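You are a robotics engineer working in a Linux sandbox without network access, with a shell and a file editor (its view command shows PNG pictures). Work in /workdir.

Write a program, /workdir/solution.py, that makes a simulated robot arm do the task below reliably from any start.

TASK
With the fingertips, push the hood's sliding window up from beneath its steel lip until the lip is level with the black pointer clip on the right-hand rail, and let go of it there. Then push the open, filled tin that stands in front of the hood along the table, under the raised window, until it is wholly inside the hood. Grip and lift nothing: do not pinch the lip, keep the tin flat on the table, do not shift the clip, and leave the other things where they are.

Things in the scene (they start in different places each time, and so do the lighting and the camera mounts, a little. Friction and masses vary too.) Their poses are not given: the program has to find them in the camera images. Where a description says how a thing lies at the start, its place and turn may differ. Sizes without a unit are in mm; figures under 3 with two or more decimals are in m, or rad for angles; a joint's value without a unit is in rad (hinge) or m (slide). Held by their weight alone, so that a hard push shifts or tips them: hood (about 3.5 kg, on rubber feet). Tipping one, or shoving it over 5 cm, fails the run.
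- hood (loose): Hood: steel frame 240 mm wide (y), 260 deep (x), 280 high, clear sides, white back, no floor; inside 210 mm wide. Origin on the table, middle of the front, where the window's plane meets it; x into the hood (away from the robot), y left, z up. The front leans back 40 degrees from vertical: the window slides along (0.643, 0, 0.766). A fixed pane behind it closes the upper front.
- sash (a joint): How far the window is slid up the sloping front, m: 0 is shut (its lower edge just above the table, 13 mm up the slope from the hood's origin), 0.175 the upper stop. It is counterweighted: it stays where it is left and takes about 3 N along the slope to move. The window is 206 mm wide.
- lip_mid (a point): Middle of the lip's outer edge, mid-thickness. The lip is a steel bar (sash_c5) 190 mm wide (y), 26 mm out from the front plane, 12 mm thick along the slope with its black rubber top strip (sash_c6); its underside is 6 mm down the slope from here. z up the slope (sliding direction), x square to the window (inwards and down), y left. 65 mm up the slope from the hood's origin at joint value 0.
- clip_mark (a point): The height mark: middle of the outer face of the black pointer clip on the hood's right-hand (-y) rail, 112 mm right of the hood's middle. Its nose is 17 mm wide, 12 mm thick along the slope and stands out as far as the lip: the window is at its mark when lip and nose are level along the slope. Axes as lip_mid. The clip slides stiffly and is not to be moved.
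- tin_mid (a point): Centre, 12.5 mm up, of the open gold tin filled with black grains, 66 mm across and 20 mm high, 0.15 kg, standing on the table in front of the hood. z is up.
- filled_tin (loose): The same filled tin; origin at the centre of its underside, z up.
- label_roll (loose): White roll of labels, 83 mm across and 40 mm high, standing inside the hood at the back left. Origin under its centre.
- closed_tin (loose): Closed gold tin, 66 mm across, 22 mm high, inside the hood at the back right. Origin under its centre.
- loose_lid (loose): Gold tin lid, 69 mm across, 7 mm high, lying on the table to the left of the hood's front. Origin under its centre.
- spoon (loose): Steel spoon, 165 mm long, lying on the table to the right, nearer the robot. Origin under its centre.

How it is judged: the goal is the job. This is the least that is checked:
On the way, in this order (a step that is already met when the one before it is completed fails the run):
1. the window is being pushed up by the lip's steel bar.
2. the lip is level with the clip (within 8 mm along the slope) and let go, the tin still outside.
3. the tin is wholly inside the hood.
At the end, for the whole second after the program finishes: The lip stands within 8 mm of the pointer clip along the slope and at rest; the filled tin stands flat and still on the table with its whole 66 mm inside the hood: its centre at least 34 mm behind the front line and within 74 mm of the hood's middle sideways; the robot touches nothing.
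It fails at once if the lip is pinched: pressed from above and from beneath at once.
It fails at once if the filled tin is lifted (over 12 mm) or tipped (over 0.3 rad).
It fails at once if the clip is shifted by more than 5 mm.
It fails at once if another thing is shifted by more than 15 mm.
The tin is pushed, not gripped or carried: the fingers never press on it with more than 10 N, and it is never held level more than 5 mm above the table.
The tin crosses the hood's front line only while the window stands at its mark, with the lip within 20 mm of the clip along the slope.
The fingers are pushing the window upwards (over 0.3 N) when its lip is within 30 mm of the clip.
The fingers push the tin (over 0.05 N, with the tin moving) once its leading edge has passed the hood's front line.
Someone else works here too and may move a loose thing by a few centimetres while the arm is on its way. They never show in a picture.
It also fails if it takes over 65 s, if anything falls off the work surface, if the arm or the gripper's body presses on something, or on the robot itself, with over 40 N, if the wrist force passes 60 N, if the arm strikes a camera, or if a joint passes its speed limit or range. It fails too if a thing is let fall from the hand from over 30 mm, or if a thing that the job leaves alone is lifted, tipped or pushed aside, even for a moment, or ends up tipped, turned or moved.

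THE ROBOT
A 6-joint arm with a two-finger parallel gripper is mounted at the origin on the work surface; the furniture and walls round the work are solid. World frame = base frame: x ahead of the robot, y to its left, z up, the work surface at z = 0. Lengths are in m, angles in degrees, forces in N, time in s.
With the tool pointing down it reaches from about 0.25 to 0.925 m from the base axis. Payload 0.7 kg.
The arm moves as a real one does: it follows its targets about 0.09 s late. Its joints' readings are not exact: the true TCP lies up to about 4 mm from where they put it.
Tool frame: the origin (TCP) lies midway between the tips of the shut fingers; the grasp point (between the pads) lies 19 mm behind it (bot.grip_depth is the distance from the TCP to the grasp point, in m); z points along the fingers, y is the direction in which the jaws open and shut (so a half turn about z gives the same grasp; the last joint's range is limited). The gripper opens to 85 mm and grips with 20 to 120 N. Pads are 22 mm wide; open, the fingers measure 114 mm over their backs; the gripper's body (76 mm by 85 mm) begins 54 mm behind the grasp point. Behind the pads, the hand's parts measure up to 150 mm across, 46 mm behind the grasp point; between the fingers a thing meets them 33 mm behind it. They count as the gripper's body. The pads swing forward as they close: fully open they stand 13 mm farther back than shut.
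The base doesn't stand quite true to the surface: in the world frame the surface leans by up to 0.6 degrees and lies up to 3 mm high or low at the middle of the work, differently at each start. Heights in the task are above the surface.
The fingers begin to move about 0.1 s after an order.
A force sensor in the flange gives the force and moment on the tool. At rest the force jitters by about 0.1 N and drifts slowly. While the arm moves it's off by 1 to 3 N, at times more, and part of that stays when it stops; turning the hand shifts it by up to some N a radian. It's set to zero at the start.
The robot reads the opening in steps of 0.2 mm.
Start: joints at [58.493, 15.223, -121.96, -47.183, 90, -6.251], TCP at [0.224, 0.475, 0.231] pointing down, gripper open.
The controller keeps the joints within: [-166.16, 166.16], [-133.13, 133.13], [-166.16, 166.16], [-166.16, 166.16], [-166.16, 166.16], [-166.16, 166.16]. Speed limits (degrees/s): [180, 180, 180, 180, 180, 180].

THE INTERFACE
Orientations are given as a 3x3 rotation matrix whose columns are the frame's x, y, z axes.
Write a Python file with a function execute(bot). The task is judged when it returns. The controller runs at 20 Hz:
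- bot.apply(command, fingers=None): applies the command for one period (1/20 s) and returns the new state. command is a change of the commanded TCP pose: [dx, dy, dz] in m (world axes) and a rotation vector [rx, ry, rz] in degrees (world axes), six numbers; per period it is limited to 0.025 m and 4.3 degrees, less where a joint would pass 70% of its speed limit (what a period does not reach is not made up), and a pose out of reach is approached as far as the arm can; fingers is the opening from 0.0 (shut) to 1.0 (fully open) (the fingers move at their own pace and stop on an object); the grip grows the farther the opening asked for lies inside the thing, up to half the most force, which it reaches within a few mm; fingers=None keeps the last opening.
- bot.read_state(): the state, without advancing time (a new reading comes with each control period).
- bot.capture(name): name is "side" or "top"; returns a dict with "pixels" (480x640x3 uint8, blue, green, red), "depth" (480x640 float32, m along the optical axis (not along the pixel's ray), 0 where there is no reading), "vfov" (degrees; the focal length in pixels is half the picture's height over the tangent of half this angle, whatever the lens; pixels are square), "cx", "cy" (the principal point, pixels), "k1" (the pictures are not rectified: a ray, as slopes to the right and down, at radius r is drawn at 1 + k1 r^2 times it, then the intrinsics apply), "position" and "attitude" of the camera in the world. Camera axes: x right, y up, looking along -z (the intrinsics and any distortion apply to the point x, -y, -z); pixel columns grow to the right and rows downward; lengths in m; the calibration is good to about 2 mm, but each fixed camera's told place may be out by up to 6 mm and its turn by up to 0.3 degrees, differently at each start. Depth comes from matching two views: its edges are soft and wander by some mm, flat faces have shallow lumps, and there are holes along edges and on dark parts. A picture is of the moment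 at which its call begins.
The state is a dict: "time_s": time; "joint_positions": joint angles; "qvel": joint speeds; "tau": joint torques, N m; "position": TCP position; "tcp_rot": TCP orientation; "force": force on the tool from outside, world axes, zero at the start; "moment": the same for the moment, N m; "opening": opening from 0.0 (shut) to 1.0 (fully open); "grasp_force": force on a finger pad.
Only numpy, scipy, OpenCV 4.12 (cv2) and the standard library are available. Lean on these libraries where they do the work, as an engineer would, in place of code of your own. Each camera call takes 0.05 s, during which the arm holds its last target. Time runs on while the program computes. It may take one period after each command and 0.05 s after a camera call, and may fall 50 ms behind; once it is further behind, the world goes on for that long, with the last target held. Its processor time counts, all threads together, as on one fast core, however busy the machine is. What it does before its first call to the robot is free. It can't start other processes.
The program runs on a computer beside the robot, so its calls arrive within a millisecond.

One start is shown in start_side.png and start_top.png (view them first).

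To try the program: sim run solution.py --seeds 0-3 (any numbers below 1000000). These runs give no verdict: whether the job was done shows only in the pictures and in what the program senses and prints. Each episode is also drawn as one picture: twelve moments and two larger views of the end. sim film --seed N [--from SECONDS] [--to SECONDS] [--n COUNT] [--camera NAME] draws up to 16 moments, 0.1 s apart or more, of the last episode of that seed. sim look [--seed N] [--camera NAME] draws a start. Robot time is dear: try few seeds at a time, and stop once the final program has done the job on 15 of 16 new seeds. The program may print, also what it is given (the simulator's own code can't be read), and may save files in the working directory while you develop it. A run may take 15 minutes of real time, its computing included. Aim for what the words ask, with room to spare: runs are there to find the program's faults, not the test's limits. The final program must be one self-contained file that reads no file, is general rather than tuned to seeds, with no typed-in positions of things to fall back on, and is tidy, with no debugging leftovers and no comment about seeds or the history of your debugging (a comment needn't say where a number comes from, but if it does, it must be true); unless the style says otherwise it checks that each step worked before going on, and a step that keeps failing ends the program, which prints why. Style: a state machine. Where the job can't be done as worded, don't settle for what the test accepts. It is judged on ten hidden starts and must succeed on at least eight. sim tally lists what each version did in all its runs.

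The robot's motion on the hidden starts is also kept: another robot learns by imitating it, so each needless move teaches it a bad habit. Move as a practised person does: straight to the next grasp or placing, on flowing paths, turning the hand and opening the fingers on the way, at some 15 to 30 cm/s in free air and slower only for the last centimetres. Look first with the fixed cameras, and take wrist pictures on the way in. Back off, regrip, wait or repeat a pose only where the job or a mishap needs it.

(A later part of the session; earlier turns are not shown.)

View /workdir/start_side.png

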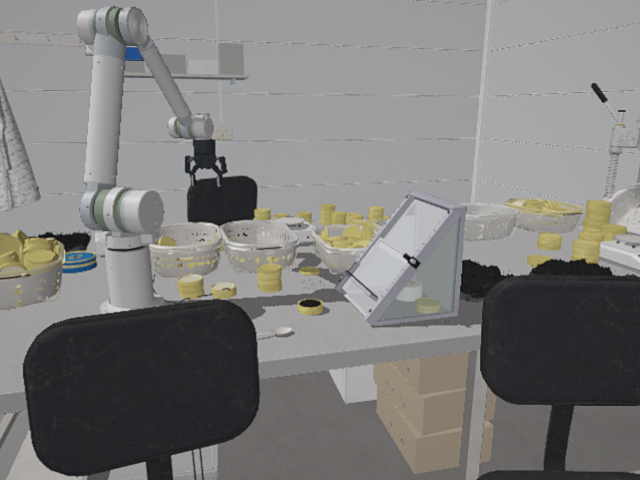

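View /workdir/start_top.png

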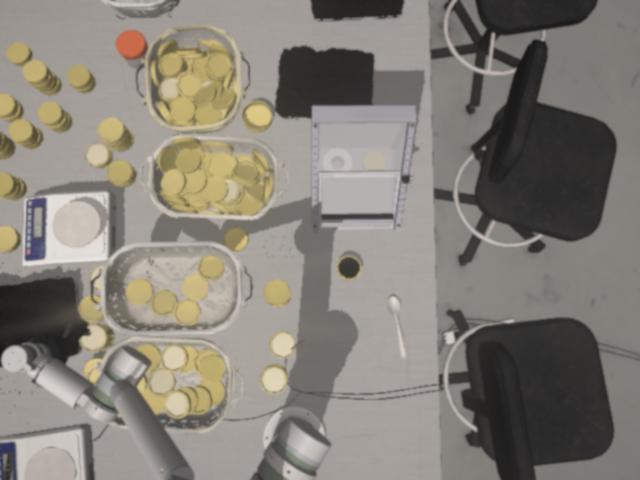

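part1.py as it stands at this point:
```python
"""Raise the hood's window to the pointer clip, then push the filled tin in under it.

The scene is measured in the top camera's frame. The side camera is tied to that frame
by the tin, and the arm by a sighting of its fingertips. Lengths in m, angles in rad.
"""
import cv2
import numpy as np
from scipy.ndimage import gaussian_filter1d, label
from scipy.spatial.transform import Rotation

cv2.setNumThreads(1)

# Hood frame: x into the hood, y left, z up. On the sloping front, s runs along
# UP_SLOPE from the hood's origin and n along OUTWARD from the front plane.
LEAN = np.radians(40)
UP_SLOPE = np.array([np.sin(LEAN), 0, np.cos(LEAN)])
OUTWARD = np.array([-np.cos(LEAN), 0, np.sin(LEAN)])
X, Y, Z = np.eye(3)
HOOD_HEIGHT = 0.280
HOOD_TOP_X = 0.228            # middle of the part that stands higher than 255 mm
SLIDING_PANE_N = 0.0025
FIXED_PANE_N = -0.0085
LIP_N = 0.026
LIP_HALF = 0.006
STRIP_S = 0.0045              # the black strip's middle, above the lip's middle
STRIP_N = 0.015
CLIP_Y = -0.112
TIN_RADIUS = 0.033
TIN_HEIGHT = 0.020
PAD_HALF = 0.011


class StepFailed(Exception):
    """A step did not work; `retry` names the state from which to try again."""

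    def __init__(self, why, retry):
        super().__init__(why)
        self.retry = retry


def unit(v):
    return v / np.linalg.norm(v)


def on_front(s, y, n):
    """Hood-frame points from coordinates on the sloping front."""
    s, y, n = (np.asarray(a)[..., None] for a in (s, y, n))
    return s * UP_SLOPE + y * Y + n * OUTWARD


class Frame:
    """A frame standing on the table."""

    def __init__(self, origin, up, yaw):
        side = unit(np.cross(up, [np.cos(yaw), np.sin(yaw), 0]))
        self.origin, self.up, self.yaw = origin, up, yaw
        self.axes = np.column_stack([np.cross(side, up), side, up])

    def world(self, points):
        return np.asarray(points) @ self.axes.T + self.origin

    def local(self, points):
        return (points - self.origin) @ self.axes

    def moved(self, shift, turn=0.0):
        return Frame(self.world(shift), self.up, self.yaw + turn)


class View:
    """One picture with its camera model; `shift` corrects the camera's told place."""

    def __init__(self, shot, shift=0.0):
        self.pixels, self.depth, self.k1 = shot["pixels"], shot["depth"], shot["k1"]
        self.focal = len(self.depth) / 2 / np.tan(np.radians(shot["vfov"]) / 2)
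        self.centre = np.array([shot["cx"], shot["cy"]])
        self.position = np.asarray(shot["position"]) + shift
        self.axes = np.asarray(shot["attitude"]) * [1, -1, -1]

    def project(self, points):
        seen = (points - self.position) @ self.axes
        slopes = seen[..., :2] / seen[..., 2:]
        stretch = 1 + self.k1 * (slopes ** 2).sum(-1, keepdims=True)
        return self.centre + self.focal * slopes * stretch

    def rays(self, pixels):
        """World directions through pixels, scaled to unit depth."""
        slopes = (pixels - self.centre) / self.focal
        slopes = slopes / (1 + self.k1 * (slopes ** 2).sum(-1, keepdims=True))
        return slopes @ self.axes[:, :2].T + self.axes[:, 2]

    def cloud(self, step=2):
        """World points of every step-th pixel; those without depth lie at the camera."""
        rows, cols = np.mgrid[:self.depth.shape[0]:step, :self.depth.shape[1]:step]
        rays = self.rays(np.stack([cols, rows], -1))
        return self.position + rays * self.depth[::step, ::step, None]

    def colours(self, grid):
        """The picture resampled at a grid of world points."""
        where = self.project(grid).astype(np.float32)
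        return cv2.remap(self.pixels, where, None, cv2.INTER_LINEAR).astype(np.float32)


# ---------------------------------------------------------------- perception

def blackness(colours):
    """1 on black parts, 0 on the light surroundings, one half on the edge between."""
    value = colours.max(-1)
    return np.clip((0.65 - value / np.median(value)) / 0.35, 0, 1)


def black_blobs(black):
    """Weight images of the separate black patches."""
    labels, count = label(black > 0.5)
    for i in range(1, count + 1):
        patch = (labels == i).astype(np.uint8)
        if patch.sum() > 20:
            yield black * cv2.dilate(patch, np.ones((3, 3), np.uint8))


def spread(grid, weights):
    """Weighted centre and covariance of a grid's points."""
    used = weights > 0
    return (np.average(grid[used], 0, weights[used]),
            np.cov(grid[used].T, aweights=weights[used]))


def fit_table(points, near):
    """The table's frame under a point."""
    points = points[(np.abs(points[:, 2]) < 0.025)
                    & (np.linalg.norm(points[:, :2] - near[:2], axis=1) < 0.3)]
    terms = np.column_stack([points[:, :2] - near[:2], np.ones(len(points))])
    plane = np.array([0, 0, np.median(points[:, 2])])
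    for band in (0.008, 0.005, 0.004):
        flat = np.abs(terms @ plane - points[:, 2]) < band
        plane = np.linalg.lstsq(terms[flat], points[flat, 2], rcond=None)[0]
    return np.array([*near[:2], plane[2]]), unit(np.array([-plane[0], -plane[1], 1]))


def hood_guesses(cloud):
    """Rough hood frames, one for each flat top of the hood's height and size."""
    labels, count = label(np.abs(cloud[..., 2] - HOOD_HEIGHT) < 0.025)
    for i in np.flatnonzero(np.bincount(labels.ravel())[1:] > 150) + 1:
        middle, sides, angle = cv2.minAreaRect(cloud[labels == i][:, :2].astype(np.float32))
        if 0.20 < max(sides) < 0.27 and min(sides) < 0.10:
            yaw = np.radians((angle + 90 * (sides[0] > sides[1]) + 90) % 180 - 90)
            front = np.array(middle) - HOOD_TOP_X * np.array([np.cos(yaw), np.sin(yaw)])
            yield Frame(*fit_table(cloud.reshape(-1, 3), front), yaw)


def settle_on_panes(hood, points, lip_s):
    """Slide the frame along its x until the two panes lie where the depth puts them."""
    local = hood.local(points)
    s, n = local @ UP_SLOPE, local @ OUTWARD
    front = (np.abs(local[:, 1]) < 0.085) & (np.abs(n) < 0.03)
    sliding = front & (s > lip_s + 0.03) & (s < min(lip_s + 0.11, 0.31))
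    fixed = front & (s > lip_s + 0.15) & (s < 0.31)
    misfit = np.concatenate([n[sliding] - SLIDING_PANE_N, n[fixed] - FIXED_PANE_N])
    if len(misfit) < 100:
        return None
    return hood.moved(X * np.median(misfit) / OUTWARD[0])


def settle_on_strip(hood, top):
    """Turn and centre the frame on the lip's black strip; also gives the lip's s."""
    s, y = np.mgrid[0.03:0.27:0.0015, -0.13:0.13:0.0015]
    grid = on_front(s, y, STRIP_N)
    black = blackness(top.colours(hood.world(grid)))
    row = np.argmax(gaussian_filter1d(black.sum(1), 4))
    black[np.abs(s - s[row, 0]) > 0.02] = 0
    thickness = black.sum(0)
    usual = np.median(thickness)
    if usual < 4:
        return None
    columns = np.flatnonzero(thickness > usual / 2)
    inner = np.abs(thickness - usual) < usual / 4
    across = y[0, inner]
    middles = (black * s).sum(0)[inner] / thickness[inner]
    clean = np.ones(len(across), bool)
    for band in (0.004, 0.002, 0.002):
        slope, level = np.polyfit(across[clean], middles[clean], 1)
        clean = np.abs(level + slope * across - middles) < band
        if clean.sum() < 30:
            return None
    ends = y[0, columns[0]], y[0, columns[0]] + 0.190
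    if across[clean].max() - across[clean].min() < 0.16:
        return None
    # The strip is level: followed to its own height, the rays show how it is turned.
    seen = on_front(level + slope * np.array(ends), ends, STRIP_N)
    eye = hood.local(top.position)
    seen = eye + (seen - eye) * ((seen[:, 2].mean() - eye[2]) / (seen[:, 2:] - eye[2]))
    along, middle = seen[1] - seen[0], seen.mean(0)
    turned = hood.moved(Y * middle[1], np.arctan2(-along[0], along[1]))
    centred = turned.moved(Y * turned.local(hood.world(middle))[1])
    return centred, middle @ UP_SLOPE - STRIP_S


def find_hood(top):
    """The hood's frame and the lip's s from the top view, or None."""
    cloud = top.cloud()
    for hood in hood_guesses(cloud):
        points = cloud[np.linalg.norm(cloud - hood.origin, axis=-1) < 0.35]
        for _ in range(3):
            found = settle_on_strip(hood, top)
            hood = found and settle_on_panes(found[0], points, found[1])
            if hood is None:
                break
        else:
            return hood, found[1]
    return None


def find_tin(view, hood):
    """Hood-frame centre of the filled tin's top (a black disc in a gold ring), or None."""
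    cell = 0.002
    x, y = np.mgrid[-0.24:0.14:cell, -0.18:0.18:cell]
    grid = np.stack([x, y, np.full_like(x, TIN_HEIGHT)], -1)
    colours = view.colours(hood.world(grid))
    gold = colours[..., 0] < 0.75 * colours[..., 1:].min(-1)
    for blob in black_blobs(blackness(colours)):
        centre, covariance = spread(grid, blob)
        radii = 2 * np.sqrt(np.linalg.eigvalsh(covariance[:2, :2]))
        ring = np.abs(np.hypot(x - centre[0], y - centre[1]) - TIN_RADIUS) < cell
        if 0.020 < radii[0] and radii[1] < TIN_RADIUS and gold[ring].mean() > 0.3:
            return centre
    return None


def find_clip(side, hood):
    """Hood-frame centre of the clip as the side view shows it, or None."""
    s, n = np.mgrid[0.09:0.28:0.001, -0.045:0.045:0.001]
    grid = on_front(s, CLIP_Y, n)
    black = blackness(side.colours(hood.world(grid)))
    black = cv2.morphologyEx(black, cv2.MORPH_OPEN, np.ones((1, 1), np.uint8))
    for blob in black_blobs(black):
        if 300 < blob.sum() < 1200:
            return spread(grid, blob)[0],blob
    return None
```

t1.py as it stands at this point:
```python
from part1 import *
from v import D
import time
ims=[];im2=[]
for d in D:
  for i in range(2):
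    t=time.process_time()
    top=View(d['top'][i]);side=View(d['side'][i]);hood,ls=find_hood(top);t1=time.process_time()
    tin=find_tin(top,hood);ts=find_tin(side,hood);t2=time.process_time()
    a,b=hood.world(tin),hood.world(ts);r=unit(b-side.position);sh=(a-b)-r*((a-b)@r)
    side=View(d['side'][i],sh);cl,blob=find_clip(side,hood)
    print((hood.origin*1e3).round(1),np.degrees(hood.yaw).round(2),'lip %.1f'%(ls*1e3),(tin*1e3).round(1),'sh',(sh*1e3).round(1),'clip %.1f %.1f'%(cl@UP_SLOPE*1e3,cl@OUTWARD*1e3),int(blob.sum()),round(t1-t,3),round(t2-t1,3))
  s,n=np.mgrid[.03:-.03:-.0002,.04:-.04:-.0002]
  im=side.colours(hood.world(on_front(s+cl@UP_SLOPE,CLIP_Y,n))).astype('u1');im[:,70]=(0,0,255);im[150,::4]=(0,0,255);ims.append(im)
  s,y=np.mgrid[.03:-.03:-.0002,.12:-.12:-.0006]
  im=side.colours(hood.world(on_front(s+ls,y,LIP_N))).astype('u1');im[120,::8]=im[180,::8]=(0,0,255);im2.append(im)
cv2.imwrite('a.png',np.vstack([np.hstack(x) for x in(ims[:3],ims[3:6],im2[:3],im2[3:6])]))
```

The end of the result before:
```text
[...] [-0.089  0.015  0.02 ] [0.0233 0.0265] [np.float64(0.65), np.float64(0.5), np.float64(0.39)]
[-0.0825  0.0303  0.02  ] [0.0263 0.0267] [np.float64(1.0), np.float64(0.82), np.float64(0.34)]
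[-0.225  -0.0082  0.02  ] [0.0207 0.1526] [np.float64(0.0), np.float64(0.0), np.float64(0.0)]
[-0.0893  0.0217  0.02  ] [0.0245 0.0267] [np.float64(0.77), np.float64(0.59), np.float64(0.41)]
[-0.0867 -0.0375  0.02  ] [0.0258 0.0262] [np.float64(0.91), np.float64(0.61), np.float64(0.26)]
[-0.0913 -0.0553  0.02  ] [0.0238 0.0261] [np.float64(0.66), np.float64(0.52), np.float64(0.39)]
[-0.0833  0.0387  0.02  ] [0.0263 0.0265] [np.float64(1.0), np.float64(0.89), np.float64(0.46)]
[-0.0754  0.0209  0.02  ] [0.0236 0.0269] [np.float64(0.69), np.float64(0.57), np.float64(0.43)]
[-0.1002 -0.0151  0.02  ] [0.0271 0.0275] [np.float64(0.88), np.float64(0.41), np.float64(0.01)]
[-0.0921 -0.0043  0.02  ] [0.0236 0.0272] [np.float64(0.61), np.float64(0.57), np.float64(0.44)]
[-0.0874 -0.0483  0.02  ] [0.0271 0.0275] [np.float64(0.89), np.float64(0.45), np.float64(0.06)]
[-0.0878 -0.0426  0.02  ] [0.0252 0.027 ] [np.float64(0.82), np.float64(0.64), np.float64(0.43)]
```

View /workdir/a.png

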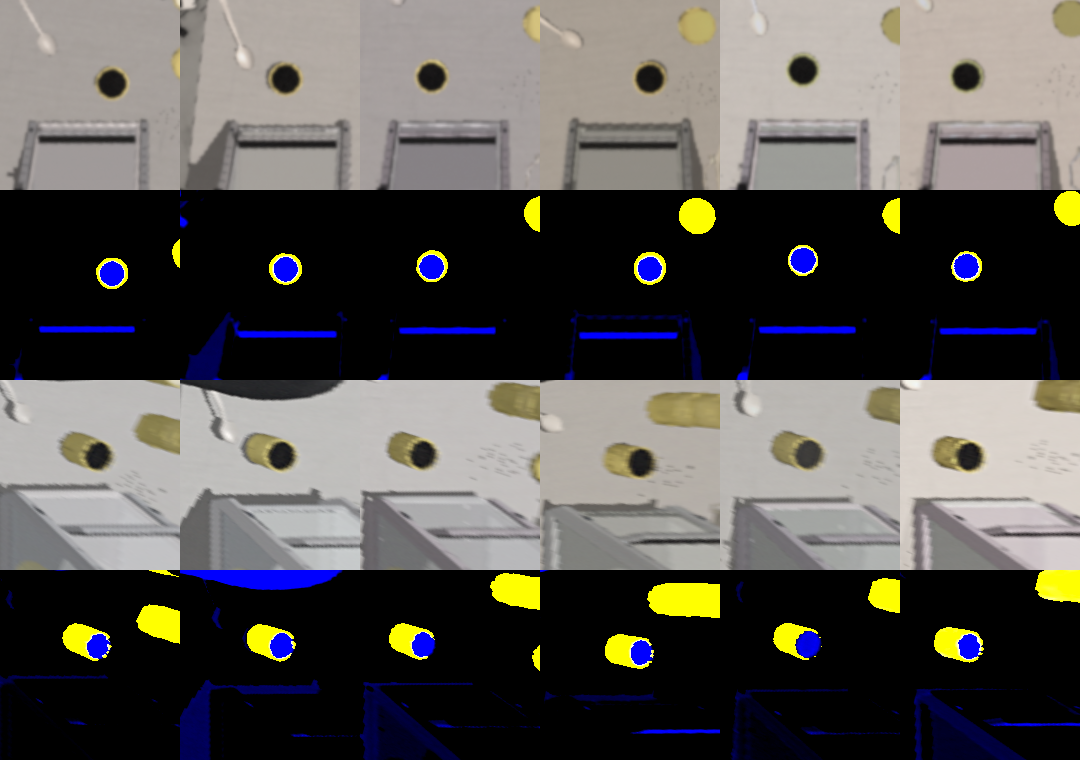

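```bash
cd /workdir; sed -i 's/y - centre\[1\]) - TIN_RADIUS) < cell/y - centre[1]) - TIN_RIM) < cell/; s/^TIN_HEIGHT.*/&\nTIN_RIM = 0.030               # radius at which the gold rim shows best/' part1.py; python t1.py
```

View /workdir/a.png

```text
[ 511.7 -131.3   11.8] 7.18 lip 61.3 [-73.6  43.   20. ] sh [ 4.9  3.  10.8] clip 200.0 2.7 492 0.028 0.013
[ 511.4 -130.7   11.9] 7.19 lip 61.6 [-73.4  42.4  20. ] sh [ 4.9  3.1 10.9] clip 200.3 1.8 502 0.023 0.013
Traceback (most recent call last):
  File "/workdir/t1.py", line 11, in <module>
    side=View(d['side'][i],sh);cl,blob=find_clip(side,hood)
                               ^^^^^^^
TypeError: cannot unpack non-iterable NoneType object
```

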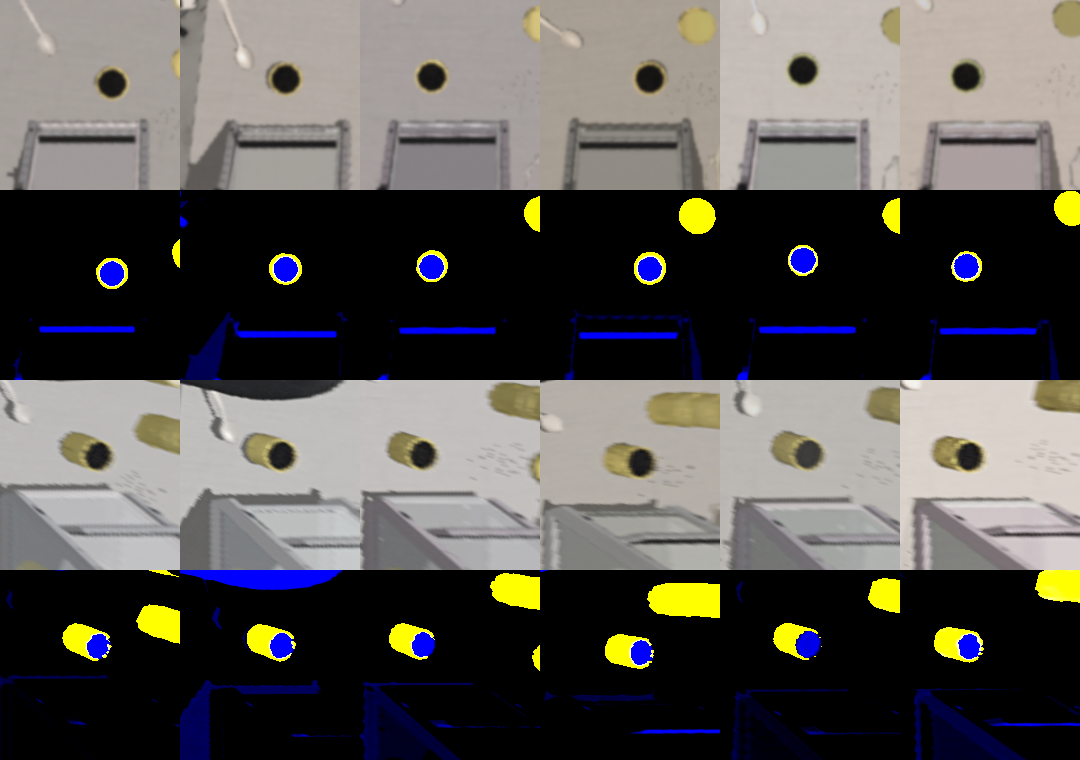

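```bash
cd /workdir; sed -i 's/cv2.MORPH_OPEN, np.ones((1, 1), np.uint8))/cv2.MORPH_CLOSE, np.ones((1, 23), np.uint8))/' part1.py; rm a.png; python t1.py
```

View /workdir/a.png

```text
[ 511.7 -131.3   11.8] 7.18 lip 61.3 [-73.6  43.   20. ] sh [ 4.9  3.  10.8] clip 200.9 2.0 695 0.07 0.012
[ 511.4 -130.7   11.9] 7.19 lip 61.6 [-73.4  42.4  20. ] sh [ 4.9  3.1 10.9] clip 201.1 1.2 701 0.021 0.012
[ 479.4 -219.1    5.8] 6.45 lip 75.1 [-82.5  30.3  20. ] sh [3.9 0.8 3.9] clip 201.4 29.1 513 0.021 0.012
[ 478.  -216.7    5.4] 6.46 lip 77.0 [-81.2  27.7  20. ] sh [4.  0.6 3.4] clip 202.3 27.5 568 0.021 0.012
[ 568.1 -131.3    1.9] 1.49 lip 61.9 [-86.7 -37.5  20. ] sh [-0.8  3.1  6.5] clip 187.6 7.3 657 0.02 0.01
[ 568.2 -130.3    1.9] 1.46 lip 62.0 [-86.8 -38.6  20. ] sh [-0.8  3.1  6.4] clip 187.5 4.0 642 0.02 0.01
[539.6 -95.1  -1. ] -6.64 lip 74.6 [-83.3  38.7  20. ] sh [-9.5  4.9  5.8] clip 203.5 5.0 681 0.021 0.01
[540.1 -94.9  -1. ] -6.61 lip 74.1 [-83.7  38.5  20. ] sh [-9.4  4.9  5.8] clip 203.3 5.0 680 0.02 0.01
[ 560.9 -119.5   -4.9] 1.76 lip 60.6 [-100.2  -15.1   20. ] sh [-4.6 -0.7 -4.5] clip 180.8 2.8 481 0.02 0.011
[ 561.  -120.2   -5. ] 1.75 lip 60.4 [-100.3  -14.4   20. ] sh [-4.6 -0.6 -4.3] clip 180.9 4.1 437 0.02 0.011
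[ 564.1 -123.5   -1.3] -3.84 lip 62.4 [-87.4 -48.3  20. ] sh [ 1.3 -1.2 -1.9] clip 188.6 2.6 631 0.021 0.011
[ 565.4 -122.9   -1. ] -3.86 lip 60.9 [-88.7 -49.   20. ] sh [ 1.3 -1.1 -1.7] clip 187.6 2.7 633 0.02 0.01
```

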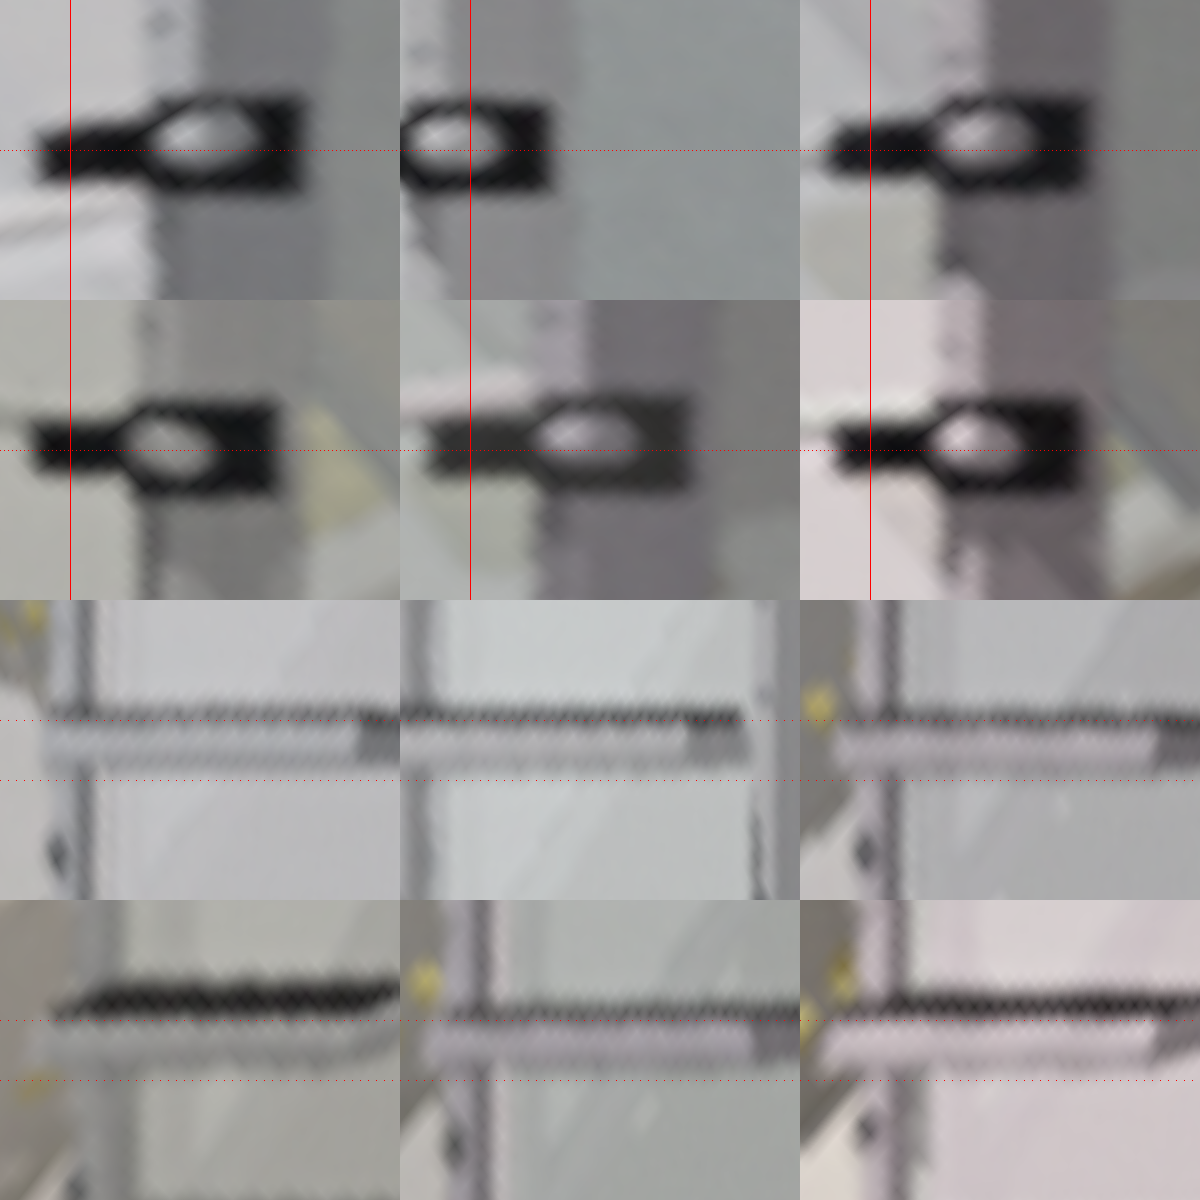

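```bash
cd /workdir; python - <<'E'
s=open('part1.py').read()
s=s.replace("SLIDING_PANE_N = 0.0025\nFIXED_PANE_N = -0.0085","FIXED_PANE_N = -0.011         # the sliding pane's face is the front plane itself")
s=s.replace("n[sliding] - SLIDING_PANE_N","n[sliding]")
s=s.replace("STRIP_S = 0.0045 ","STRIP_S = 0.005  ").replace("STRIP_N = 0.015","STRIP_N = 0.0135")
s=s.replace("LIP_HALF = 0.006\n","LIP_HALF = 0.006\nLIP_WIDTH = 0.190\n")
s=s.replace("import gaussian_filter1d, label","import gaussian_filter1d, label, uniform_filter1d")
a=s.index("def settle_on_strip");b=s.index("    # The strip is level")
s=s[:a]+'''def settle_on_strip(hood, top):
    """Turn and centre the frame on the lip's black strip; also gives the lip's s."""
    cell = 0.0015
    s, y = np.mgrid[0.03:0.27:cell, -0.13:0.13:cell]
    black = blackness(top.colours(hood.world(on_front(s, y, STRIP_N))))
    row = np.argmax(gaussian_filter1d(black.sum(1), 4))
    black[np.abs(s - s[row, 0]) > 0.02] = 0
    thickness = black.sum(0)
    usual = np.median(thickness)
    if usual < 4:
        return None
    cover = uniform_filter1d(np.minimum(thickness, usual), round(LIP_WIDTH / cell), mode="constant")
    ends = y[0, np.argmax(cover)] + np.array([-0.5, 0.5]) * LIP_WIDTH
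    inner = (np.abs(thickness - usual) < usual / 4) & (y[0] > ends[0]) & (y[0] < ends[1])
    across, middles = y[0, inner], (black * s).sum(0)[inner] / thickness[inner]
    if len(across) * cell < 0.7 * LIP_WIDTH:
        return None
    slope, level = np.polyfit(across, middles, 1)
'''+s[b:]
s=s.replace("slope * np.array(ends)","slope * ends")
s=s.replace("return spread(grid, blob)[0],blob","return spread(grid, blob)[0]")
s+='''

def find_lip(side, hood, near):
    """The lip's s from the thin dark line of its strip in the side view, or None."""
    s, y = np.mgrid[near - 0.016:near + 0.024:0.0005, -0.075:-0.035:0.001]
    value = side.colours(hood.world(on_front(s, y, LIP_N))).max(-1).mean(1)
    dip = gaussian_filter1d(value, 8) - gaussian_filter1d(value, 1.5)
    row = np.argmax(dip)
    if dip[row] < 0.04 * np.median(value):
        return None
    # Seen from up the slope, the strip's top face widens the line upwards.
    eye = hood.local(side.position) - on_front(near, y.mean(), LIP_N)
    widening = LIP_N * max(eye @ UP_SLOPE / (eye @ OUTWARD), 0)
    return s[row, 0] - STRIP_S - widening / 2


def find_fingertips(side, tcp, rotation):
    """A world point on the side camera's ray to the shut fingertips, or None."""
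    cell, reach = 0.0005, 0.025
    window = np.array([[-0.022, -0.028], [0.022, 0.012]])
    plane, normal = rotation[:, [0, 2]], rotation[:, 1]
    u, w = np.mgrid[window[0, 0] - reach:window[1, 0] + reach:cell,
                    window[0, 1] - reach:window[1, 1] + reach:cell]
    value = side.colours(tcp + np.stack([u, w], -1) @ plane.T).max(-1)
    black = np.clip((0.85 - value / np.percentile(value, 70)) / 0.4, 0, 1).astype(np.float32)

    corners = np.array([[a * PAD_HALF, b * FINGER_THICKNESS, c]
                        for a in (-1, 1) for b in (-1, 1) for c in (0, -0.05)]) @ rotation.T
    ray = tcp - side.position
    outline = (corners - np.outer(corners @ normal, ray / (ray @ normal))) @ plane
    template = np.zeros(np.round((window[1] - window[0]) / cell).astype(int), np.float32)
    outline = np.round((outline - window[0]) / cell).astype(np.int32)[:, ::-1]
    cv2.fillConvexPoly(template, cv2.convexHull(np.ascontiguousarray(outline)), 1.0)
    template = cv2.GaussianBlur(template, None, 3)

    _, score, _, best = cv2.minMaxLoc(cv2.matchTemplate(black, template, cv2.TM_CCOEFF_NORMED))
    if score < 0.8:
        return None
    return tcp + plane @ (np.array(best[::-1]) * cell - reach)


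def arm_offset(side, seen, tcp, table_z):
    """Shift from camera to arm coordinates, given the fingertips seen and as read.

    The sighting leaves the shift along its ray open; that part is chosen to fit best
    with the top camera's told place and the table's nominal height.
    """
    ray = unit(seen - side.position)
    weights = 1 / np.array([0.005, 0.005, 0.003]) ** 2
    misfit = tcp - seen + table_z * Z
    return tcp - seen - ray * (weights * ray) @ misfit / ((weights * ray) @ ray)
'''
s=s.replace("return tcp - seen - ray * (weights * ray) @ misfit / ((weights * ray) @ ray)","along = (weights * ray) @ misfit / ((weights * ray) @ ray)\n    return tcp - seen - along * ray")
s=s.replace("PAD_HALF = 0.011\n","PAD_HALF = 0.011\nFINGER_THICKNESS = 0.007\n")
s=s.replace('''class StepFailed(Exception):
    """A step did not work; `retry` names the state from which to try again."""

    def __init__(self, why, retry):
        super().__init__(why)
        self.retry = retry
''','''class StepFailed(Exception):
    """A step did not work; the message says why."""
''')
s=s.replace('''import cv2
''','''from collections import Counter, namedtuple

import cv2
''',1)
s=s.replace("FINGER_THICKNESS = 0.007\n",'''FINGER_THICKNESS = 0.007

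PERIOD = 0.05
ACCELERATION = 0.7
TURN_RATE = np.radians(45)
FAST, PUSHING, CAREFUL = 0.28, 0.12, 0.06
SHUT, FORK = 0.0, 0.42        # finger openings; the fork cradles the tin's back
FORK_GAP = FORK * 0.085

LIP_TILT = np.radians(25)     # the most the fingers point forwards from the vertical
TIN_TILT = np.radians(8)
FINGER_N = 0.012              # the fingertips' distance from the pane under the lip
TABLE_GAP = 0.006
TIN_GOAL_X = 0.060
TIN_GOAL_Y = 0.040            # the tin is pushed straight in unless farther aside
LEVEL_TOLERANCE = 0.008
TRIES = 3
TIME_LIMIT = 55
''')
open('part1.py','w').write(s)
E
cat > part2.py <<'E'


# -------------------------------------------------------------------- motion

# yaw: heading of the hand's front; tilt: fingers forwards of the vertical;
# speed: on the way to this point; blend: how early the corner at it is rounded.
Waypoint = namedtuple("Waypoint", "position yaw tilt speed blend")


def hand_rotation(yaw, tilt):
    return Rotation.from_euler("ZYX", [yaw, -tilt, np.pi])


def tilt_within_reach(position, wanted):
    """Near the base the elbow and wrist fold up, unless the hand leans away from it."""
    most = np.interp(np.hypot(*position[:2]), [0.30, 0.42, 0.54], np.radians([-20, 10, 26]))
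    return min(wanted, most)


def rounded_path(start, waypoints):
    """Dense (x, y, z, yaw, tilt, speed limit) samples with the corners rounded."""
    knots = [start] + [np.array([*w.position, w.yaw, w.tilt]) for w in waypoints]
    lengths = np.linalg.norm(np.diff(knots, axis=0)[:, :3], axis=1) + 1e-9
    pieces, at = [[np.append(start, waypoints[0].speed)]], start

    def add(control, end, speed):
        span = np.linalg.norm((control - at)[:3]) + np.linalg.norm((end - control)[:3])
        u = np.linspace(0, 1, int(span / 0.001) + 3)[1:, None]
        curve = (1 - u) ** 2 * at + 2 * u * (1 - u) * control + u ** 2 * end
        pieces.append(np.column_stack([curve, np.full(len(u), speed)]))
        return end

    for i, waypoint in enumerate(waypoints[:-1]):
        before, corner, after = knots[i:i + 3]
        cut = min(waypoint.blend, 0.45 * lengths[i], 0.45 * lengths[i + 1])
        enter = corner + (before - corner) * cut / lengths[i]
        at = add((at + enter) / 2, enter, waypoint.speed)
        at = add(corner, corner + (after - corner) * cut / lengths[i + 1],
                 min(waypoint.speed, waypoints[i + 1].speed) if cut < 0.03 else waypoint.speed)
    add((at + knots[-1]) / 2, knots[-1], waypoints[-1].speed)
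    return np.vstack(pieces)


def timed_poses(path, start_speed, end_speed):
    """One pose per period along a path, within the speed and acceleration limits."""
    steps = np.diff(path, axis=0)
    lengths = np.linalg.norm(steps[:, :3], axis=1) + 1e-9
    turning = np.linalg.norm(steps[:, 3:5], axis=1) / lengths
    bending = np.linalg.norm(np.diff(steps[:, :3] / lengths[:, None], axis=0), axis=1) / lengths[1:]
    limit = np.minimum(path[1:-1, 5], np.sqrt(ACCELERATION / (bending + 1e-9)))
    limit = np.minimum(limit, TURN_RATE / (turning[1:] + 1e-9))
    squared = np.concatenate([[start_speed], limit, [end_speed]]) ** 2
    gain = 2 * ACCELERATION * np.concatenate([[0], np.cumsum(lengths)])
    squared = np.minimum.accumulate(squared - gain) + gain
    squared = np.minimum.accumulate((squared + gain)[::-1])[::-1] - gain
    speed = np.sqrt(np.maximum(squared, 0))
    times = np.concatenate([[0], np.cumsum(2 * lengths / (speed[1:] + speed[:-1] + 1e-9))])
    ticks = np.linspace(0, times[-1], max(1, round(times[-1] / PERIOD)) + 1)[1:]
    return np.column_stack([np.interp(ticks, times, column) for column in path.T[:5]])


class Arm:
    """Keeps the commanded pose and glides it along waypoints."""

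    def __init__(self, bot):
        self.bot = bot
        self.take_up_pose()

    def take_up_pose(self):
        state = self.bot.read_state()
        self.rotation = Rotation.from_matrix(state["tcp_rot"])
        yaw, pitch, _ = self.rotation.as_euler("ZYX")
        self.pose = np.array([*state["position"], yaw, -pitch])
        self.speed = 0.0

    def glide(self, waypoints, end_speed=0.0, fingers=None, force_limit=15.0):
        """Pass through the waypoints; stops and fails if the force changes too much."""
        resting = force = self.bot.read_state()["force"]
        for pose in timed_poses(rounded_path(self.pose, waypoints), self.speed, end_speed):
            rotation = hand_rotation(*pose[3:])
            turn = (rotation * self.rotation.inv()).as_rotvec(degrees=True)
            state = self.bot.apply(np.concatenate([pose[:3] - self.pose[:3], turn]), fingers)
            self.pose, self.rotation = pose, rotation
            force = (force + state["force"]) / 2
            if np.linalg.norm(force - resting) > force_limit:
                self.speed = 0.0
                raise StepFailed("the hand met something hard")
        self.speed = end_speed
        if np.linalg.norm(state["position"] - self.pose[:3]) > 0.02 + 0.2 * end_speed:
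            raise StepFailed("the arm did not follow its path")

    def hold(self, periods):
        for _ in range(periods):
            self.bot.apply(np.zeros(6))
        self.speed = 0.0


# ------------------------------------------------------------- state machine

class Job:
    """Each state is a method that returns the next state, or None when all is done."""

    def __init__(self, bot):
        self.bot, self.arm = bot, Arm(bot)
        self.hood = self.tin = self.clip = self.lip_s = None
        self.side_shift = None          # ties the side camera to the top camera
        self.offset = np.zeros(3)       # from camera to arm coordinates

    def side_view(self):
        return View(self.bot.capture("side"), self.side_shift)

    def waypoint(self, point, tilt, speed, blend=0.0, heading=0.0):
        position = self.hood.world(point) + self.offset
        return Waypoint(position, self.hood.yaw + heading,
                        tilt_within_reach(position, tilt), speed, blend)

    def in_hood_frame(self, position):
        return self.hood.local(position - self.offset)

    def lip_tilt(self):
        """The tilt kept throughout the push: the most the arm allows at its start."""
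        return tilt_within_reach(self.hood.world(on_front(self.lip_s - 0.03, 0, LIP_N)), LIP_TILT)

    @staticmethod
    def under_lip(lip_s, tilt):
        """TCP place at which the fingers' front meets the underside of a lip at lip_s."""
        corner_s = lip_s - LIP_HALF - (LIP_N - FINGER_N) * np.tan(np.pi / 2 - LEAN - tilt)
        return on_front(corner_s, 0, FINGER_N) - PAD_HALF * np.array([np.cos(tilt), 0, np.sin(tilt)])

    def tin_line(self):
        """The tin's place on the table, its goal, and the push's direction and heading."""
        start = self.tin * [1, 1, 0]
        goal = np.array([TIN_GOAL_X, np.clip(start[1], -TIN_GOAL_Y, TIN_GOAL_Y), 0])
        heading = np.clip(np.arctan2(goal[1] - start[1], goal[0] - start[0]), -0.5, 0.5)
        ahead = np.array([np.cos(heading), np.sin(heading), 0])
        return start, start + ahead * (goal[0] - start[0]) / ahead[0], ahead, heading

    def survey(self):
        """Find the hood, lip, clip and tin, and choose the step that is due."""
        top, side_shot = View(self.bot.capture("top")), self.bot.capture("side")
        found = find_hood(top)
        if found is None:
            raise StepFailed("the hood and its lip are not to be seen")
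        self.hood, self.lip_s = found
        self.tin = find_tin(top, self.hood)
        if self.tin is None:
            raise StepFailed("the filled tin is not to be seen from above")
        if self.side_shift is None:
            side = View(side_shot)
            tin = find_tin(side, self.hood)
            if tin is None:
                raise StepFailed("the filled tin is not to be seen from the side")
            gap = self.hood.world(self.tin) - self.hood.world(tin)
            ray = unit(self.hood.world(tin) - side.position)
            self.side_shift = gap - (gap @ ray) * ray
        self.clip = find_clip(View(side_shot, self.side_shift), self.hood)
        if self.clip is None:
            raise StepFailed("the clip is not to be seen")
        if self.lip_s < self.clip @ UP_SLOPE - 0.6 * LEVEL_TOLERANCE:
            return self.approach_lip
        return self.approach_tin if self.tin[0] < TIN_GOAL_X - 0.015 else self.check_result

    def approach_lip(self):
        """Swing round to the lip, and sight the fingertips on the way in."""
        ready = on_front(self.lip_s, 0, LIP_N) + [-0.065, 0, 0.04]
        above = self.waypoint(ready + [-0.02, 0.03, 0.07], 0.0, FAST, blend=0.08)
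        self.arm.glide([above, self.waypoint(ready, self.lip_tilt(), FAST)], PUSHING, SHUT)

        state, side = self.bot.read_state(), self.side_view()
        clip = find_clip(side, self.hood)
        if clip is None or np.linalg.norm(clip - self.clip) > 0.006:
            raise StepFailed("the hood has been moved")
        seen = find_fingertips(side, state["position"], state["tcp_rot"])
        if seen is None:
            raise StepFailed("the fingertips are not to be seen")
        self.offset = arm_offset(side, seen, state["position"], self.hood.origin[2])
        return self.raise_window

    def raise_window(self):
        """Hook under the lip and push it up; a look on the way sets the last stretch."""
        tilt, clip_s = self.lip_tilt(), self.clip @ UP_SLOPE
        look_s = max(clip_s - 0.02, self.lip_s)
        hook = self.under_lip(self.lip_s - 0.018, tilt)
        path = [self.waypoint(hook + [-0.014, 0, 0.018], tilt, 0.16, blend=0.02),
                self.waypoint(hook, tilt, CAREFUL, blend=0.008)]
        if look_s > self.lip_s + 0.01:
            path.append(self.waypoint(self.under_lip(self.lip_s + 0.005, tilt), tilt, CAREFUL, 0.002))
        path.append(self.waypoint(self.under_lip(look_s, tilt), tilt, PUSHING))
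        self.arm.glide(path, CAREFUL, force_limit=12.0)

        state, side = self.bot.read_state(), self.side_view()
        tcp = self.in_hood_frame(state["position"])
        expected = look_s + (tcp - self.under_lip(look_s, tilt)) @ UP_SLOPE
        lip_s = find_lip(side, self.hood, max(expected, self.lip_s))
        if lip_s is None:
            raise StepFailed("the window did not come up with the fingers")
        correction = expected - lip_s if expected > self.lip_s + 0.005 else 0.0
        tin = find_tin(side, self.hood)
        self.tin = self.tin if tin is None else tin
        self.arm.glide([self.waypoint(self.under_lip(clip_s + correction, tilt), tilt, CAREFUL)],
                       force_limit=12.0)
        self.arm.hold(2)
        self.lip_s = clip_s
        return self.approach_tin

    def approach_tin(self):
        """Let go of the lip, swing back over the tin, and look at both on the way."""
        start, _, ahead, heading = self.tin_line()
        hover = start - 0.045 * ahead + 0.06 * Z
        here = self.in_hood_frame(self.arm.pose[:3])
        away = np.array([min(here[0] - 0.04, -0.02) if here[1] > 0.1 else here[0] - 0.04, here[1], here[2] - 0.005])
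        self.arm.glide([self.waypoint(away, self.arm.pose[4], FAST, blend=0.03),
                        self.waypoint(hover + [0.025, 0, 0.035], TIN_TILT, FAST, 0.04, heading),
                        self.waypoint(hover, TIN_TILT, FAST, heading=heading)], 0.1, FORK)

        side = self.side_view()
        self.require_level(side)
        tin = find_tin(side, self.hood)
        if tin is None:
            raise StepFailed("the filled tin is not to be seen from the side")
        self.tin = tin
        return self.push_tin

    def push_tin(self):
        """Come down behind the tin, push it in with both fingertips, and draw back."""
        start, goal, ahead, heading = self.tin_line()
        cradle = PAD_HALF + np.sqrt(TIN_RADIUS ** 2 - (FORK_GAP / 2) ** 2)

        def behind(place, gap, speed, blend, height=0.0):
            point = place - (cradle + gap) * ahead
            tilt = tilt_within_reach(self.hood.world(point), TIN_TILT)
            point[2] = TABLE_GAP + PAD_HALF * abs(np.sin(tilt)) + height
            return self.waypoint(point, tilt, speed, blend, heading)

        self.arm.glide([behind(start, 0.016, 0.15, 0.02, height=0.03),
                        behind(start, 0.016, 0.1, 0.009),
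                        behind(start, -0.005, CAREFUL, 0.002),
                        behind(goal, 0.0, PUSHING, 0.0)], fingers=FORK, force_limit=8.0)
        self.arm.hold(1)
        self.arm.glide([behind(goal, 0.035, 0.2, 0.02, height=0.005),
                        behind(goal, 0.075, FAST, 0.0, height=0.06)])
        return self.check_result

    def check_result(self):
        tin = find_tin(View(self.bot.capture("top")), self.hood)
        if tin is None:
            raise StepFailed("the filled tin is not to be seen from above")
        if tin[0] < TIN_RADIUS + 0.01 or abs(tin[1]) > 0.07:
            raise StepFailed("the tin is not wholly inside the hood")
        level = self.require_level(self.side_view())
        print(f"Done: lip {level * 1000:+.1f} mm from the clip, tin's centre "
              f"{tin[0] * 1000:.0f} mm inside and {tin[1] * 1000:+.0f} mm from the middle.")
        return None

    def require_level(self, side):
        clip_s = self.clip @ UP_SLOPE
        lip_s = find_lip(side, self.hood, clip_s)
        if lip_s is None or abs(lip_s - clip_s) > 0.75 * LEVEL_TOLERANCE:
            raise StepFailed("the lip is not level with the clip")
        return lip_s - clip_s

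    def stand_clear(self):
        """After a mishap: back away from the hood and out of the top camera's way."""
        if self.hood is not None and self.in_hood_frame(self.arm.pose[:3])[1] < 0.15:
            here = self.in_hood_frame(self.arm.pose[:3])
            back = here + [-0.035, 0, 0.015]
            high = np.array([min(back[0], -0.04), here[1], 0.2])
            self.arm.glide([self.waypoint(back, self.arm.pose[4], PUSHING, blend=0.015),
                            self.waypoint(high, 0.0, FAST, blend=0.06),
                            self.waypoint([-0.06, 0.22, 0.22], 0.0, FAST)], force_limit=35.0)
        self.arm.hold(5)
        self.arm.take_up_pose()
        return self.survey


def execute(bot):
    job = Job(bot)
    state, failures = job.survey, Counter()
    while state is not None:
        try:
            state = state()
        except StepFailed as failure:
            name = state.__name__
            failures[name] += 1
            if failures[name] >= TRIES or bot.read_state()["time_s"] > TIME_LIMIT:
                print(f"Giving up in {name}: {failure}.")
                return
            print(f"Trying again after {name}: {failure}.")
            state = job.stand_clear
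E
cat part1.py part2.py > solution.py
cat > devtail.py <<'E'


import pickle as _pk, time as _tm
_exec=execute
class _Spy:
    def __init__(s,b):s.b=b;s.log=[];s.shots=[];s.grip_depth=b.grip_depth
    def read_state(s):return s.b.read_state()
    def apply(s,c,f=None):
        x=s.b.apply(c,f);s.log.append(x);return x
    def capture(s,n):
        st=s.b.read_state();c=s.b.capture(n);s.shots.append((n,st,c));return c
_calls=[]
def _wrap(n):
    f=globals()[n]
    def g(*a):
        r=f(*a);_calls.append((n,len(_spy.shots)-1,r,a));return r
    globals()[n]=g
for _n in('find_hood','find_tin','find_clip','find_lip','find_fingertips','arm_offset'):_wrap(_n)
def execute(bot):
    global _spy
    _spy=_Spy(bot)
    try:_exec(_spy)
    finally:
        o=[];h=None;sh=None
        for n,i,r,a in _calls:
            t='%.1f '%_spy.shots[i][1]['time_s']
            if r is None:o.append(t+n+' NONE')
            elif n=='find_hood':h=r[0];o.append(t+'hood %s %.1f lip %.1f'%((r[0].origin*1e3).round(),np.degrees(r[0].yaw),r[1]*1e3))
            elif n=='find_tin':o.append(t+'tin %s'%(r[:2]*1e3).round(1))
            elif n=='find_clip':sh=a[0].position-_spy.shots[i][2]['position'];o.append(t+'clip %.1f %.1f'%(r@UP_SLOPE*1e3,r@OUTWARD*1e3))
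            elif n=='find_lip':o.append(t+'lip %.1f (exp %.1f)'%(r*1e3,a[2]*1e3))
            elif n=='arm_offset':o.append('offset %s'%(r*1e3).round(1))
        print(' | '.join(o))
        if _spy.log:
            q=np.array([x['joint_positions'] for x in _spy.log]);print('qmin',q.min(0).round(),'qmax',q.max(0).round())
        _pk.dump(dict(log=_spy.log,shots=_spy.shots,hood=h and(h.origin,h.up,h.yaw),shift=sh,calls=[(n,i,r if n!='find_hood' else r and r[1]) for n,i,r,a in _calls]),open('data/r_%d.pkl'%_tm.time_ns(),'wb'))
E
cat solution.py devtail.py > dev.py
sed -i 's/from part1/from solution/; s/cl,blob=find_clip/cl=find_clip/; s/int(blob.sum())/round(find_lip(side,hood,ls)*1e3,1)/' t1.py; python t1.py && sim run dev.py --seeds 0-1
```

```text
[ 509.  -136.2   11.8] 7.18 lip 63.8 [-70.3  47.6  20. ] sh [ 4.8  3.  10.8] clip 202.2 2.9 65.8 0.026 0.012
[ 508.8 -135.5   11.9] 7.19 lip 64.0 [-70.2  46.9  20. ] sh [ 4.9  3.1 10.8] clip 202.4 2.2 65.5 0.02 0.012
[ 472.5 -180.6    6.1] 6.45 lip 76.9 [-79.9  -8.7  20. ] sh [3.9 0.8 3.9] clip 206.7 7.8 78.7 0.019 0.011
[ 471.1 -181.2    5.6] 6.45 lip 78.9 [-78.4  -8.3  20. ] sh [3.9 0.6 3.4] clip 207.7 3.5 79.8 0.019 0.011
[ 565.1 -135.9    1.9] 1.49 lip 64.1 [-83.7 -33.   20. ] sh [-0.9  3.1  6.5] clip 189.1 8.4 64.7 0.02 0.01
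[ 565.2 -136.3    1.9] 1.46 lip 64.2 [-83.7 -32.6  20. ] sh [-0.9  3.1  6.4] clip 188.8 7.7 64.7 0.019 0.01
[536.  -97.7  -1. ] -6.63 lip 76.9 [-80.   41.7  20. ] sh [-9.5  4.9  5.8] clip 205.8 4.0 78.4 0.02 0.011
[536.4 -97.5  -0.9] -6.6 lip 76.5 [-80.4  41.6  20. ] sh [-9.4  4.9  5.8] clip 205.5 4.0 78.0 0.019 0.01
[ 557.7 -124.1   -4.9] 1.76 lip 63.1 [-96.9 -10.6  20. ] sh [-4.6 -0.7 -4.5] clip 182.6 3.3 64.3 0.019 0.01
[ 557.7 -123.3   -4.9] 1.76 lip 62.8 [-97.  -11.4  20. ] sh [-4.6 -0.6 -4.3] clip 182.8 3.5 64.6 0.018 0.01
[ 560.5 -126.3   -1.4] -3.84 lip 64.7 [-84.1 -45.3  20. ] sh [ 1.3 -1.2 -2. ] clip 190.7 1.7 66.2 0.02 0.01
[ 561.9 -125.7   -1. ] -3.86 lip 63.2 [-85.4 -46.   20. ] sh [ 1.3 -1.1 -1.7] clip 189.7 1.8 64.6 0.02 0.01
seed 0: ran (11.75 s)
  peaks (forces smoothed over 0.04 s; joint_speed as a share of its limit): {'wrist_N': 4.93, 'joint_speed': 0.66}
  printed:
    Done: lip -0.0 mm from the clip, tin's centre 56 mm inside and +37 mm from the middle.
    0.1 hood [ 509. -136.   12.] 7.2 lip 63.8 | 0.1 tin [-70.3  47.6] | 0.1 tin [-85.7  19.5] | 0.1 clip 202.2 2.9 | 3.0 clip 202.2 2.9 | offset [ -5.3   0.5 -13. ] | 5.4 lip 159.0 (exp 173.5) | 5.4 tin [-70.4  47.5] | 7.4 lip 202.2 (exp 202.2) | 7.4 tin [-71.5  47.1] | 10.3 tin [55.7 37.4] | 10.4 lip 202.2 (exp 202.2)
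    qmin [ -29.    3. -155. -128.   90.  -34.] qmax [  58.   58. -122.  -47.  103.   -6.]
seed 1: ran (14.9 s)
  peaks (forces smoothed over 0.04 s; joint_speed as a share of its limit): {'wrist_N': 4.68, 'joint_speed': 0.7}
  printed:
    Trying again after approach_lip: the fingertips are not to be seen.
    Done: lip +1.1 mm from the clip, tin's centre 64 mm inside and +38 mm from the middle.
    0.1 hood [536. -98.  -1.] -6.6 lip 76.9 | 0.1 tin [-80.   41.7] | 0.1 tin [-72.1  23.9] | 0.1 clip 205.8 4.0 | 2.9 clip 205.7 4.0 | 2.9 find_fingertips NONE | 5.0 hood [537. -98.  -1.] -6.6 lip 75.3 | 5.0 tin [-81.4  42. ] | 5.0 clip 204.7 4.5 | 6.5 clip 204.6 4.5 | offset [ 6.5 -5.5 -3.2] | 8.8 lip 179.3 (exp 175.5) | 8.8 tin [-81.1  42.8] | 10.4 lip 205.8 (exp 204.7) | 10.4 tin [-81.5  41.5] | 13.5 tin [63.9 38.4] | 13.6 lip 205.8 (exp 204.7)
    qmin [ -19.    6. -152. -127.   90.  -12.] qmax [  58.   58. -121.  -47.   95.   15.]
seed 0 drawn, picture: /workdir/pics/film_9_0.png
seed 1 drawn, picture: /workdir/pics/film_9_1.png
2 run
```

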